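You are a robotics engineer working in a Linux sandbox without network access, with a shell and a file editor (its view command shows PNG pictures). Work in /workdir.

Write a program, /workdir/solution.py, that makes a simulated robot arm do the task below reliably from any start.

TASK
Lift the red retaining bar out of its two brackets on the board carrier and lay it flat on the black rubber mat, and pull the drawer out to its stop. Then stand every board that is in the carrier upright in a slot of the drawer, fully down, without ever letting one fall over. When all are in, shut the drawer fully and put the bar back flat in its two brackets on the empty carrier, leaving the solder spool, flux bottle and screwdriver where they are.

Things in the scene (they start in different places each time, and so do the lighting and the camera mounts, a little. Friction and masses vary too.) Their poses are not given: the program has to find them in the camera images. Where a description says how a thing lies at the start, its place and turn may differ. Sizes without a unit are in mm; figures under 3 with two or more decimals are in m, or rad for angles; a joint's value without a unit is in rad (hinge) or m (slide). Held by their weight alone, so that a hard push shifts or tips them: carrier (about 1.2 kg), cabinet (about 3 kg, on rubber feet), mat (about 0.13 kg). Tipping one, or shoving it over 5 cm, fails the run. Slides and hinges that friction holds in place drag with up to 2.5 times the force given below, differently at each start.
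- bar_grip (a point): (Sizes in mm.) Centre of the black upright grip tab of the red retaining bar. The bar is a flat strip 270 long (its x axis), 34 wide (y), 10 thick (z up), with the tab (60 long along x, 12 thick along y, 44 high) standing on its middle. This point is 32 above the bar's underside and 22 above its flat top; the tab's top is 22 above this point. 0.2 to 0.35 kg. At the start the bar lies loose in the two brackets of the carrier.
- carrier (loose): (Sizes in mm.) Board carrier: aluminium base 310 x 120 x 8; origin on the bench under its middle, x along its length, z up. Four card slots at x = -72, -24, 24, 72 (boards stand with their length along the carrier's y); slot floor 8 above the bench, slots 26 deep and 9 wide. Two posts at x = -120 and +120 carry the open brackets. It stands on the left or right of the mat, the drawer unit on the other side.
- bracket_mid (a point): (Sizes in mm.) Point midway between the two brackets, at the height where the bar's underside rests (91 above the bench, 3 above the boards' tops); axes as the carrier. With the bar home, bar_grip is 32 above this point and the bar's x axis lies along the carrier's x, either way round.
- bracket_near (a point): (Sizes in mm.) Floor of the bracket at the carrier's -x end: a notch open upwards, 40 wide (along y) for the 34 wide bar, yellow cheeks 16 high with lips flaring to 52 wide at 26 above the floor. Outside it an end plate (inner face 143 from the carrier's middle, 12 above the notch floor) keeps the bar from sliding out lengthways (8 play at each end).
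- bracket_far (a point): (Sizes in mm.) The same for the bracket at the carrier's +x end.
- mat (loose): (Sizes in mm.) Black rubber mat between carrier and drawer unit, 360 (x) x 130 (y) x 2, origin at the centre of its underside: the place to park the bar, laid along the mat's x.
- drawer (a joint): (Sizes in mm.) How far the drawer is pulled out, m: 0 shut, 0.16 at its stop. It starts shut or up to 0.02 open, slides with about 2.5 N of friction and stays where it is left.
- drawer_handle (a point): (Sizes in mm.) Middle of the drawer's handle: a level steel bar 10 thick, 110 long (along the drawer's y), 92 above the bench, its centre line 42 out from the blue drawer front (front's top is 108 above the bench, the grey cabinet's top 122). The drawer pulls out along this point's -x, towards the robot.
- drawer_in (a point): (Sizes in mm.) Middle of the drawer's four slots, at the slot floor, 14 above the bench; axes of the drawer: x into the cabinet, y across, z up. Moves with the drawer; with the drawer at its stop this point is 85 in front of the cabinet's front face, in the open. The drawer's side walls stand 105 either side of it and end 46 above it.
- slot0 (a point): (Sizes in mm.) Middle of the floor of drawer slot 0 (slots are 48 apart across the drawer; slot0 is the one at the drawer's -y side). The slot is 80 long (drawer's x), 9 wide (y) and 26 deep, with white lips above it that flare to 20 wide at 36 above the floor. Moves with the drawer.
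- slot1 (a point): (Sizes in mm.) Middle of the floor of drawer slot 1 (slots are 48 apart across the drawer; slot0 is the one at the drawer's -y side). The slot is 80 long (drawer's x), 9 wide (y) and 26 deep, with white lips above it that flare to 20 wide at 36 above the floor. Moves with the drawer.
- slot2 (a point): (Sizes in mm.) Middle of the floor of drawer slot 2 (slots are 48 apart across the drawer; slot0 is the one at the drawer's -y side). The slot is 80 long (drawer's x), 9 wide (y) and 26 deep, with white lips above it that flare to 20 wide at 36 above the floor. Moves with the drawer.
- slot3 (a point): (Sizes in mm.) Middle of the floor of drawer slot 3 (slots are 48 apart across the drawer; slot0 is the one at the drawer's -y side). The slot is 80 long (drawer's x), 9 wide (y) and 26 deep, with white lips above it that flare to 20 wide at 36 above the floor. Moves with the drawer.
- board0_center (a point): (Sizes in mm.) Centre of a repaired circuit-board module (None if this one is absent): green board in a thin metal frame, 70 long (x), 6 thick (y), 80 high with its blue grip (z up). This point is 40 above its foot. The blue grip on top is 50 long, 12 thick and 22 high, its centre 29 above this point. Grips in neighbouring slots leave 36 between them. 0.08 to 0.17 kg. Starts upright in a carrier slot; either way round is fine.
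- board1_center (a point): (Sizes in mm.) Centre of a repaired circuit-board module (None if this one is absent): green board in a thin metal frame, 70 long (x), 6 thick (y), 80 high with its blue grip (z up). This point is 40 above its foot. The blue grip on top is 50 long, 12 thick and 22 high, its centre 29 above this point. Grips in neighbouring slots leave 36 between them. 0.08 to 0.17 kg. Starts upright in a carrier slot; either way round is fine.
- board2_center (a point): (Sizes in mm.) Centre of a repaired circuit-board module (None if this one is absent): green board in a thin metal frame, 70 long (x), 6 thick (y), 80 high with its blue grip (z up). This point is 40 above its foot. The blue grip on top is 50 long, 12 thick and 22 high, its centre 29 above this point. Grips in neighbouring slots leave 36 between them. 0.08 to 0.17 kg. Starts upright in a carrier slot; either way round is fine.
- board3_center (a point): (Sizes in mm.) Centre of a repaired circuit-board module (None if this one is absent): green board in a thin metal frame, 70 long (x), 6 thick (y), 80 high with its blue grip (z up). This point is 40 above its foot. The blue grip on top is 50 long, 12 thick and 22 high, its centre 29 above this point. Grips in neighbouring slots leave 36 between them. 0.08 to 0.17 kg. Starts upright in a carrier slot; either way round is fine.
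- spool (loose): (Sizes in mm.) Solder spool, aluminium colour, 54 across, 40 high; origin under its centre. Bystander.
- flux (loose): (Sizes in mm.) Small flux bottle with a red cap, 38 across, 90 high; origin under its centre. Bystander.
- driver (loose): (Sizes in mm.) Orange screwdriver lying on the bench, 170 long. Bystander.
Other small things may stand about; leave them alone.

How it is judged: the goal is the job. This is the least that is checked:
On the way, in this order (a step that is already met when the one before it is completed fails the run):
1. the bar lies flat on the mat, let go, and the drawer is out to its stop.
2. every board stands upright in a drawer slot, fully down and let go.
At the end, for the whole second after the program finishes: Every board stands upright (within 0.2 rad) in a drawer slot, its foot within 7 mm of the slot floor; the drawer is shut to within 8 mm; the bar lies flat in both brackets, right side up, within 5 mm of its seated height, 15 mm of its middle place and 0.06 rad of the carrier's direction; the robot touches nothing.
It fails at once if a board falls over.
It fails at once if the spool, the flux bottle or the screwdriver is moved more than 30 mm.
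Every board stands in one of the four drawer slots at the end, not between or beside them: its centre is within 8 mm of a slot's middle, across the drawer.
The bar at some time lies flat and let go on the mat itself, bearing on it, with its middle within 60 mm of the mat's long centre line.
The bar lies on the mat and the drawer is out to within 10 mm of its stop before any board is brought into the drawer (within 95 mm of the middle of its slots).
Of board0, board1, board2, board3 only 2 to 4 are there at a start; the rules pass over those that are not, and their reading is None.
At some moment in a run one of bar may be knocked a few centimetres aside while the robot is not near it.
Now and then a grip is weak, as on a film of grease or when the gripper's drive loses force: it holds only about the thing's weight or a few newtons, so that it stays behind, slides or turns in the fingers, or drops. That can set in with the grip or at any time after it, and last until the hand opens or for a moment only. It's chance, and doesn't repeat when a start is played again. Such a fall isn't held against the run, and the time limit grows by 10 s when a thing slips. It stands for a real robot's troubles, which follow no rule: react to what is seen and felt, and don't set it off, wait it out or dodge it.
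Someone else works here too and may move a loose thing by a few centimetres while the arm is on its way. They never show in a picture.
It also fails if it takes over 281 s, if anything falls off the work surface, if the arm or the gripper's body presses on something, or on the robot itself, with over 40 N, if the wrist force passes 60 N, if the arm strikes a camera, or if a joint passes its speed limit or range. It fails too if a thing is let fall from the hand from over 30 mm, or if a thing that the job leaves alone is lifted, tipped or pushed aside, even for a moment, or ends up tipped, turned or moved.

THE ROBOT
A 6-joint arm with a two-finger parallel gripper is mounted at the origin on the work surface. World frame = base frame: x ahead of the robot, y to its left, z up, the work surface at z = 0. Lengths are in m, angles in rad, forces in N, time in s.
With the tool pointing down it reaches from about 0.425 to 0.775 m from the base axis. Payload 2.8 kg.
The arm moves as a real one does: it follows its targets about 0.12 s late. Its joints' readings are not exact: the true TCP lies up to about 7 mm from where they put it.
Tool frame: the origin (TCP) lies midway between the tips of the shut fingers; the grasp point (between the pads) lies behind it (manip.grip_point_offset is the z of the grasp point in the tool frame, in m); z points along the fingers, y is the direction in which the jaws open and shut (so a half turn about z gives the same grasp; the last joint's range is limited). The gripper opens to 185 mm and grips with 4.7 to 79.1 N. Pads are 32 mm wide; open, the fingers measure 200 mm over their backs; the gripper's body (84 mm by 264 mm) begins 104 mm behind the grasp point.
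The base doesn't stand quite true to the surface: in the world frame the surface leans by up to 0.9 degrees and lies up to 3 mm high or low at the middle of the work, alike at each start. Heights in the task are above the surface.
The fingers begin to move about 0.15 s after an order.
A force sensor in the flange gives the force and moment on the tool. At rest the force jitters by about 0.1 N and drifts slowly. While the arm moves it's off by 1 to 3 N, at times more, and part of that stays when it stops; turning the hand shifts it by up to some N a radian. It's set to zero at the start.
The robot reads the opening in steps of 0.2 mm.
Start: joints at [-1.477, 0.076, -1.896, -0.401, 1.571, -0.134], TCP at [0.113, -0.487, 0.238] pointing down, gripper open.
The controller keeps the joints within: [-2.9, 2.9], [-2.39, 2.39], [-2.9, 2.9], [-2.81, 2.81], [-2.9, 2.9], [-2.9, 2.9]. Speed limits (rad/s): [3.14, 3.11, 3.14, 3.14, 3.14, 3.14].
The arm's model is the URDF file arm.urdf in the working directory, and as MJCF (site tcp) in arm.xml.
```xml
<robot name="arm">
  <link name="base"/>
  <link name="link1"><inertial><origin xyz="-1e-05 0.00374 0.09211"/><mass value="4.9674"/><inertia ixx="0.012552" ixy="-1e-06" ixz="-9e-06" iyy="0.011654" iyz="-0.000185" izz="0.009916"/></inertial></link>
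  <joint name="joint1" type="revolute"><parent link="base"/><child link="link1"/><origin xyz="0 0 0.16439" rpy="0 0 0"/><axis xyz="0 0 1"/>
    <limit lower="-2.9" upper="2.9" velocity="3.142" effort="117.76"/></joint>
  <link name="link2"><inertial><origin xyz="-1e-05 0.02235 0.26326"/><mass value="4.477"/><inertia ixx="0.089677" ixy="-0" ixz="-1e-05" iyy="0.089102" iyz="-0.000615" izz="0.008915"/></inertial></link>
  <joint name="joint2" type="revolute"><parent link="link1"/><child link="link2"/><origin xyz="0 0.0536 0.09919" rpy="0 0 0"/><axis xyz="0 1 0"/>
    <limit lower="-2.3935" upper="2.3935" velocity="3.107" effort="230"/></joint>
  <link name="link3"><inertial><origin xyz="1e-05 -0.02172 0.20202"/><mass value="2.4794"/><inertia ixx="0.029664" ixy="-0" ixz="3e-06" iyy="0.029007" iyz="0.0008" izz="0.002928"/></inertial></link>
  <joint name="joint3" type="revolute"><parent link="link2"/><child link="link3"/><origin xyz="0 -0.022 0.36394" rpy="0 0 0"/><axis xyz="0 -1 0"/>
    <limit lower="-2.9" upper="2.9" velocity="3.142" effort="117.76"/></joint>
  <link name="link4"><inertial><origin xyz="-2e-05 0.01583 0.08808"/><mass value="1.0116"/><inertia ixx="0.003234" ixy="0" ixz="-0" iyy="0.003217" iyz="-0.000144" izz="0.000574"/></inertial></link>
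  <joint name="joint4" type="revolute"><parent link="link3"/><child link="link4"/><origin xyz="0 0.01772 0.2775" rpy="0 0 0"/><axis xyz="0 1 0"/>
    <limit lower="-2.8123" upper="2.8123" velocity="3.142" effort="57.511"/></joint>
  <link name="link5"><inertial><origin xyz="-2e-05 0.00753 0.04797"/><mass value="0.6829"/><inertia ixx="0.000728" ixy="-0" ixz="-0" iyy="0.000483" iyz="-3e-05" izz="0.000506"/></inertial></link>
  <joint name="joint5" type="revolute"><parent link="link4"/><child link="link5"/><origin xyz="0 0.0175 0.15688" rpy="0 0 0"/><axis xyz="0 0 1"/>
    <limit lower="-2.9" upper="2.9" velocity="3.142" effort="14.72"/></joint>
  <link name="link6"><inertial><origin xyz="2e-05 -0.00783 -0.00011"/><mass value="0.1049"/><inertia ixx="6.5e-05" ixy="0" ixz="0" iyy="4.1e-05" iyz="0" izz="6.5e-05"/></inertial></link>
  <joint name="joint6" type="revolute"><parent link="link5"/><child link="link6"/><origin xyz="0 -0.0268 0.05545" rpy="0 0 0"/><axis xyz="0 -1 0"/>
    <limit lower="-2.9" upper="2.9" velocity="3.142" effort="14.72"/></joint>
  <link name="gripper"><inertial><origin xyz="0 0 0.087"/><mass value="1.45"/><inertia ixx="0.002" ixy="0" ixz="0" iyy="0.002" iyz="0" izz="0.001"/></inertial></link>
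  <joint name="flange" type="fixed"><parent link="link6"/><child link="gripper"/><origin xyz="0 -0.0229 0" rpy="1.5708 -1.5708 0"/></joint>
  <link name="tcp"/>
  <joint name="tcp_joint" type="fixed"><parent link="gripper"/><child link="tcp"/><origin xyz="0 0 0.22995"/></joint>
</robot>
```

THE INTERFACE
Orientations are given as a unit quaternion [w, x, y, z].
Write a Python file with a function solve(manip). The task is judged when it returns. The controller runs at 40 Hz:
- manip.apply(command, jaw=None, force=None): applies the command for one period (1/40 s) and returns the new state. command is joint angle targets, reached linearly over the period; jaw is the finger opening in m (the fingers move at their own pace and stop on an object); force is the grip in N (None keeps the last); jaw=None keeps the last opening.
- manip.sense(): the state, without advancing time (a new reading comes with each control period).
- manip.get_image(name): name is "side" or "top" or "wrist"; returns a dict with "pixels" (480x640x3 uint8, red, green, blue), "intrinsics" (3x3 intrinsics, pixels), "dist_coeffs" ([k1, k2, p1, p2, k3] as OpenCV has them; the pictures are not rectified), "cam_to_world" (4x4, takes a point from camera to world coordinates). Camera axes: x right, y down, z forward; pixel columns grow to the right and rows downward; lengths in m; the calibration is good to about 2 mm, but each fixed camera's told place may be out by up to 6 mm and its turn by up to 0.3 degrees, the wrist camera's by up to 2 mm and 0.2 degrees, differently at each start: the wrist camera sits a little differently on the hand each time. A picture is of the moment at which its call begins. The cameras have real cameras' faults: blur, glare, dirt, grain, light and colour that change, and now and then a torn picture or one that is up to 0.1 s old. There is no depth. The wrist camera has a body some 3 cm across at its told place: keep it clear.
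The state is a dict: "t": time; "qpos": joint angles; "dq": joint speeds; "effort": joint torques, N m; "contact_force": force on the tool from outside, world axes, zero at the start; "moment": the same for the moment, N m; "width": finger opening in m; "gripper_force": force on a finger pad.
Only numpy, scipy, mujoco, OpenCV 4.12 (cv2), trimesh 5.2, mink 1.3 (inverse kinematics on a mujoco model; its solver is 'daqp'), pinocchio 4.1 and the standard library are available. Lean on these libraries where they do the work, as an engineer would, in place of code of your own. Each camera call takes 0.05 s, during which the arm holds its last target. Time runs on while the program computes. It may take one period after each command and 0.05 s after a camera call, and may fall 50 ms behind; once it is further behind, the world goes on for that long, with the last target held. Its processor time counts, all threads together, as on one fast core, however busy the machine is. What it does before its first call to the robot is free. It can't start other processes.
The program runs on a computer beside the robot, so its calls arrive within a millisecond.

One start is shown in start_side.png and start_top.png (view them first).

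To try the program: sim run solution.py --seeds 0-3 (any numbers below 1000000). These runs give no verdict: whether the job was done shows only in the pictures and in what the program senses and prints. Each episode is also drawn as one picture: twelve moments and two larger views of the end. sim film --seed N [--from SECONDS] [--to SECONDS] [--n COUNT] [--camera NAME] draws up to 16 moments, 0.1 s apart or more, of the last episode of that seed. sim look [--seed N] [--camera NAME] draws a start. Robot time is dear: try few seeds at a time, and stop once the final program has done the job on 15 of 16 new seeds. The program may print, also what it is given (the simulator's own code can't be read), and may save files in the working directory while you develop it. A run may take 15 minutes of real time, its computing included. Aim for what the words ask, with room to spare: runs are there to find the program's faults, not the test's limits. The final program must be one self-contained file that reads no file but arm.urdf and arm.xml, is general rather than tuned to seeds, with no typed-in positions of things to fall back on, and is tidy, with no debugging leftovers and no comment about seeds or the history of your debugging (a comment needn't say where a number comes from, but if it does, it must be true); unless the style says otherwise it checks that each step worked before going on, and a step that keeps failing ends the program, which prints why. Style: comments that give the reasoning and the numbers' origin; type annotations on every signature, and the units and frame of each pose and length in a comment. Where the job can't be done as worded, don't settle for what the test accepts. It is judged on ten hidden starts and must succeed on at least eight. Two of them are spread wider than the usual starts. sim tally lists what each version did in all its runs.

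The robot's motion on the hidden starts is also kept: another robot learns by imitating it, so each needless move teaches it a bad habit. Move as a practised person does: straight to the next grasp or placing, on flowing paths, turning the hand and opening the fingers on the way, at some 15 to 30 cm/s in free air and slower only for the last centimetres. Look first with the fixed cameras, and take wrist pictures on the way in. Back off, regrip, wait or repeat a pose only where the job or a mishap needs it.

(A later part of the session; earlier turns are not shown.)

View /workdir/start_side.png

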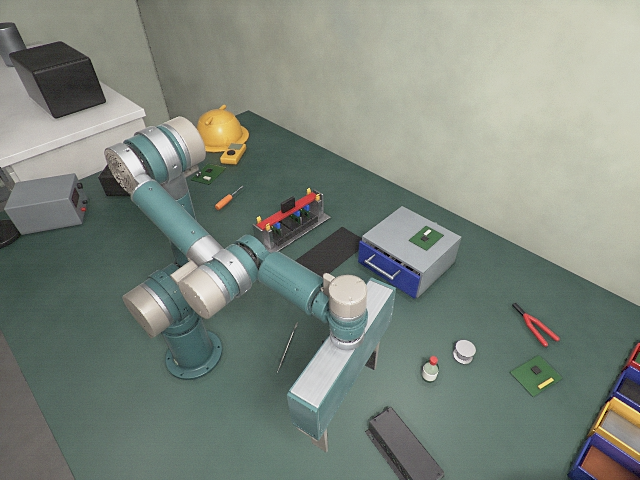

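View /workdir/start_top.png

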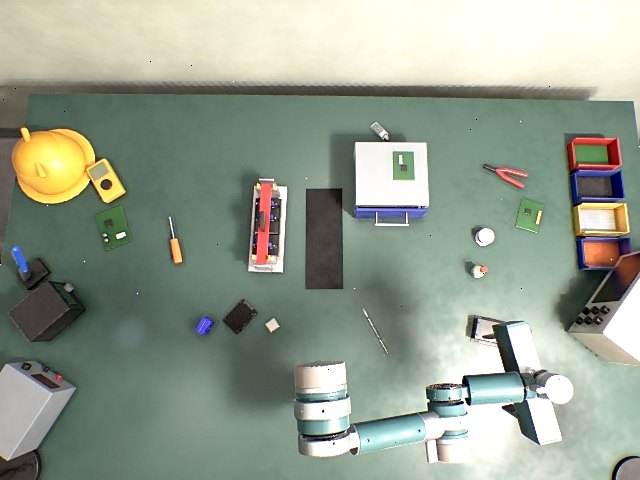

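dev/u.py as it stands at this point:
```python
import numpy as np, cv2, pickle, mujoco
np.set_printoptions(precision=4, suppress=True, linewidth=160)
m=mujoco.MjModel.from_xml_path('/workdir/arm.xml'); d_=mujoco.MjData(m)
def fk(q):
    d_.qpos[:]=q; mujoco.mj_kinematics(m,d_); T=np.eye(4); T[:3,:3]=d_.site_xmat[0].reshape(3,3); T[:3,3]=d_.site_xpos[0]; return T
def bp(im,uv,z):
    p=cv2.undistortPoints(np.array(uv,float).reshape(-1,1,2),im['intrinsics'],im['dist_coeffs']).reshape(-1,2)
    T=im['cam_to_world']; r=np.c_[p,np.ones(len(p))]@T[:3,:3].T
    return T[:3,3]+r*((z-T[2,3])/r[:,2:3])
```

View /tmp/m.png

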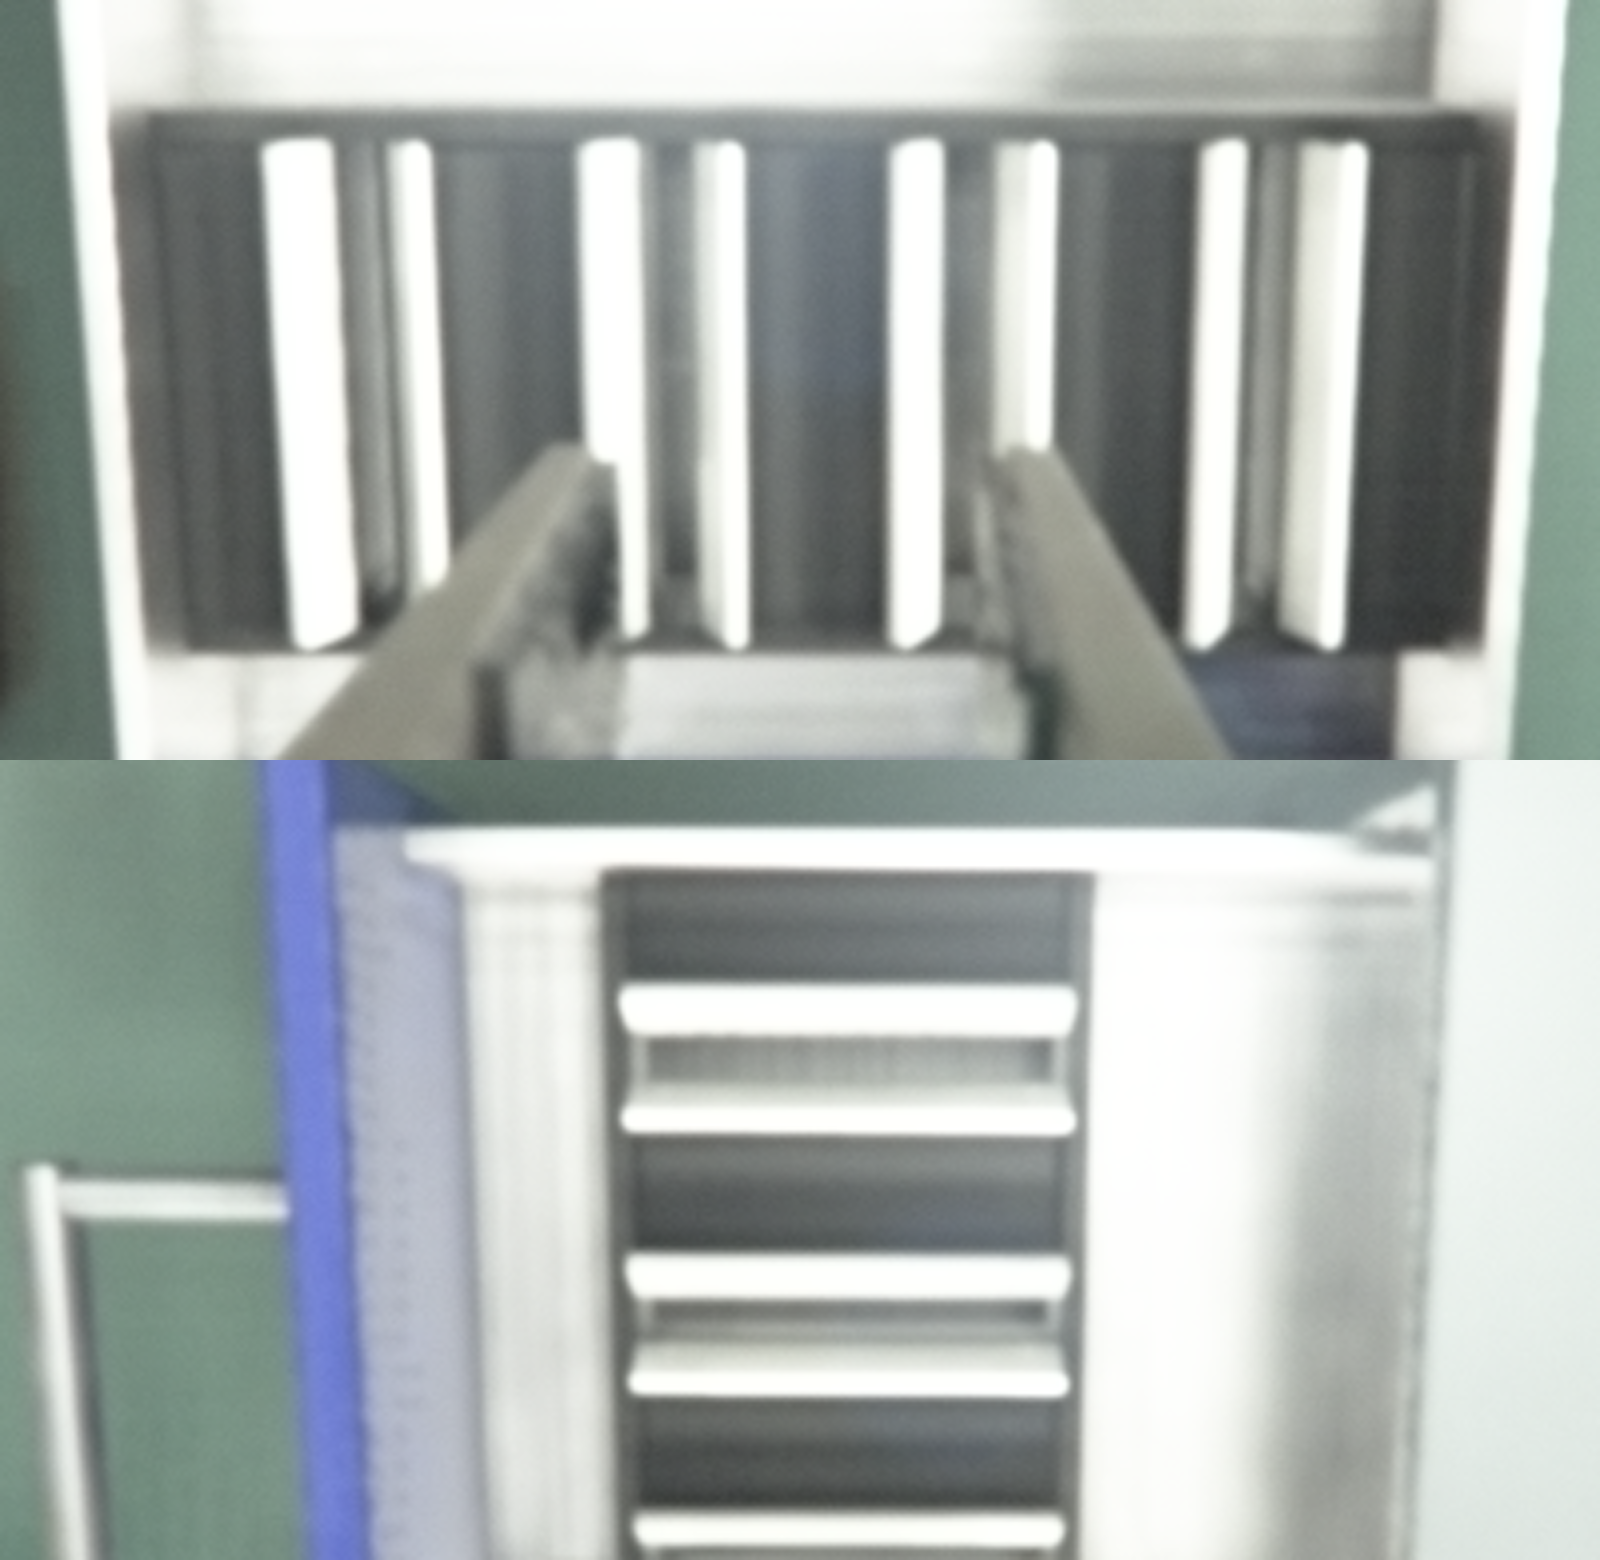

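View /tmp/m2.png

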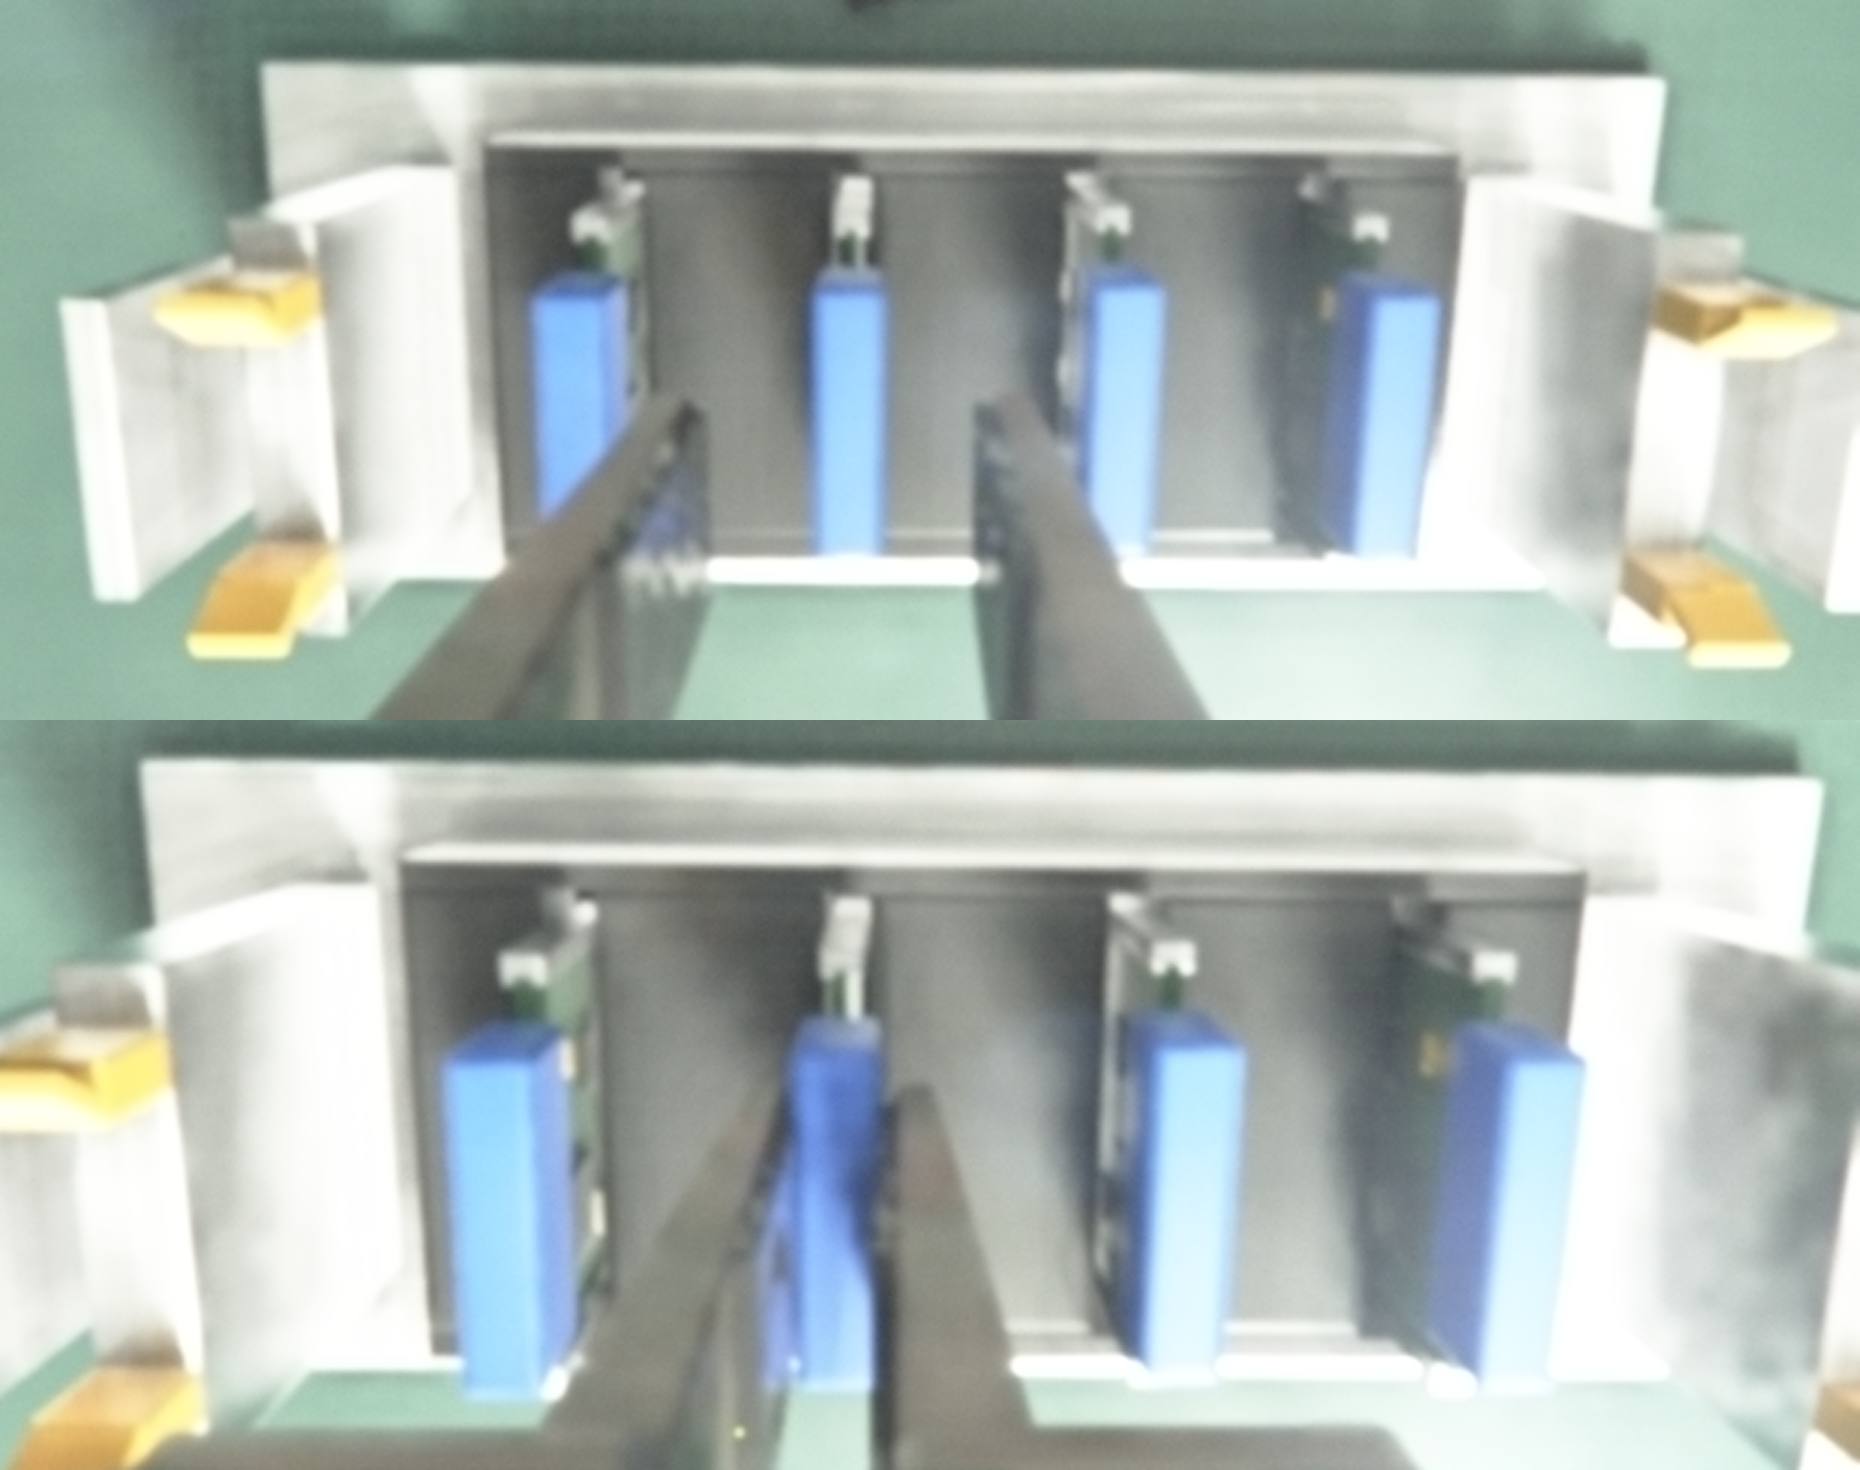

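```bash
cd /workdir; python - <<'E'
import sys; sys.path.insert(0,'dev')
from u import *
log,ims=pickle.load(open('data/p2.pkl','rb'))
t=np.array([l[1]['t'] for l in log]); qc=np.array([l[0] for l in log]); q=np.array([l[1]['qpos'] for l in log])
T=np.arange(t[0],t[-1],.025)
from scipy.optimize import least_squares
from scipy.signal import lfilter
idx=np.searchsorted(t,T+1e-6)-1
C=qc[idx]
for j in (0,1,2,3,5):
    def sim(p):
        c=np.interp(T-p[0],T,C[:,j]); a=np.exp(-.025/p[1]); y=lfilter([1-a],[1,-a],c-c[0])+c[0]; return y
    r=least_squares(lambda p:np.interp(t,T,sim(p))-q[:,j],[.05,.06]); print(j,r.x,r.fun.std(),abs(r.fun).max())
    if j in(1,2,3):
        k=(t>33.4)&(t<34.5); print((r.fun[k][::2]*1000).round(1))
k=(t>33.4)&(t<33.9); print(np.c_[t[k],(qc[k]-qc[k][0])[:,1:4]*1000,(q[k]-qc[k][0])[:,1:4]*1000].round(1))
E
cat > dev/probe3.py <<'E'
import numpy as np, pickle, os
def solve(manip):
    d=[manip.get_image(n) for n in ['top','top','top','side','wrist']]
    k=int(abs(d[0]['cam_to_world'][0,3])*1e7)
    pickle.dump(d,open(f'data/top_{k}.pkl','wb')); print(k)
E
sim run dev/probe3.py --seeds 1-24 | grep -E '^    [0-9]' | tr -d '\n'
```

```text
0 [0.1123 0.0008] 0.001001868380715891 0.0037051400160072467
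1 [0.1123 0.0189] 0.002085626875399524 0.006544595168926803
[-0.   0.  -0.1 -0.5 -0.9 -1.  -0.9 -0.6 -0.4 -0.3 -0.3 -0.4 -0.5 -0.8 -1.1 -1.4 -1.9 -2.3 -2.1 -2.  -2. ]
2 [0.0935 0.045 ] 0.0027196277795637556 0.009276068603680132
[-0.  -0.   0.3  2.   4.   4.8  4.2  3.5  2.9  2.3  1.8  1.5  1.4  1.5  1.9  2.6  3.7  4.7  4.7  4.6  4.5]
3 [0.0582 0.0729] 0.0019088618148178182 0.005830933097248858
[ 0.1  0.4  3.4  4.4  2.6  1.5  0.9 -0.1 -0.7 -1.1 -1.3 -1.4 -1.2 -0.9 -0.3  0.4  1.3  1.9  1.7  1.4  1.1]
5 [0.0596 0.065 ] 0.0005108062195305839 0.003230746693783537
[[  33.5    0.     0.     0.     1.    -0.3   -1.5]
 [  33.5   -3.     1.     4.     1.    -0.3   -1.5]
 [  33.5   -7.7    2.8   10.5    1.    -0.3   -1.5]
 [  33.6  -14.2    5.2   19.3    1.    -0.4   -1.5]
 [  33.6  -22.1    8.2   30.3    0.7   -0.4   -1. ]
 [  33.6  -31.3   11.9   43.2   -0.7   -0.4    2.2]
 [  33.6  -41.6   16.3   57.9   -3.7   -0.2    7.9]
 [  33.6  -52.9   21.4   74.3   -8.4    0.5   16.2]
 [  33.7  -65.1   27.1   92.2  -14.9    1.9   27. ]
 [  33.7  -77.8   33.6  111.4  -22.8    4.4   39.1]
 [  33.7  -91.    40.7  131.7  -32.1    7.9   52.7]
 [  33.8 -104.5   48.4  153.   -42.6   12.4   67.8]
 [  33.8 -118.2   56.8  175.   -54.1   17.8   84.4]
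 [  33.8 -131.9   65.8  197.6  -66.4   23.9  102.5]
 [  33.8 -145.4   75.2  220.6  -79.3   30.6  121.9]
 [  33.8 -158.7   85.2  243.8  -92.7   38.   142.1]
 [  33.9 -171.5   95.5  267.  -106.2   45.9  163.1]]
    2188933    2303217    2433513    2199488    2288482    2560144    2156924    2508469    2292584    2556982    2258530    2384824    2531794    2500485    2263110    2298027    2569072    2395474    2524663    2512662    2507347    2233996    2416375    2409100
```

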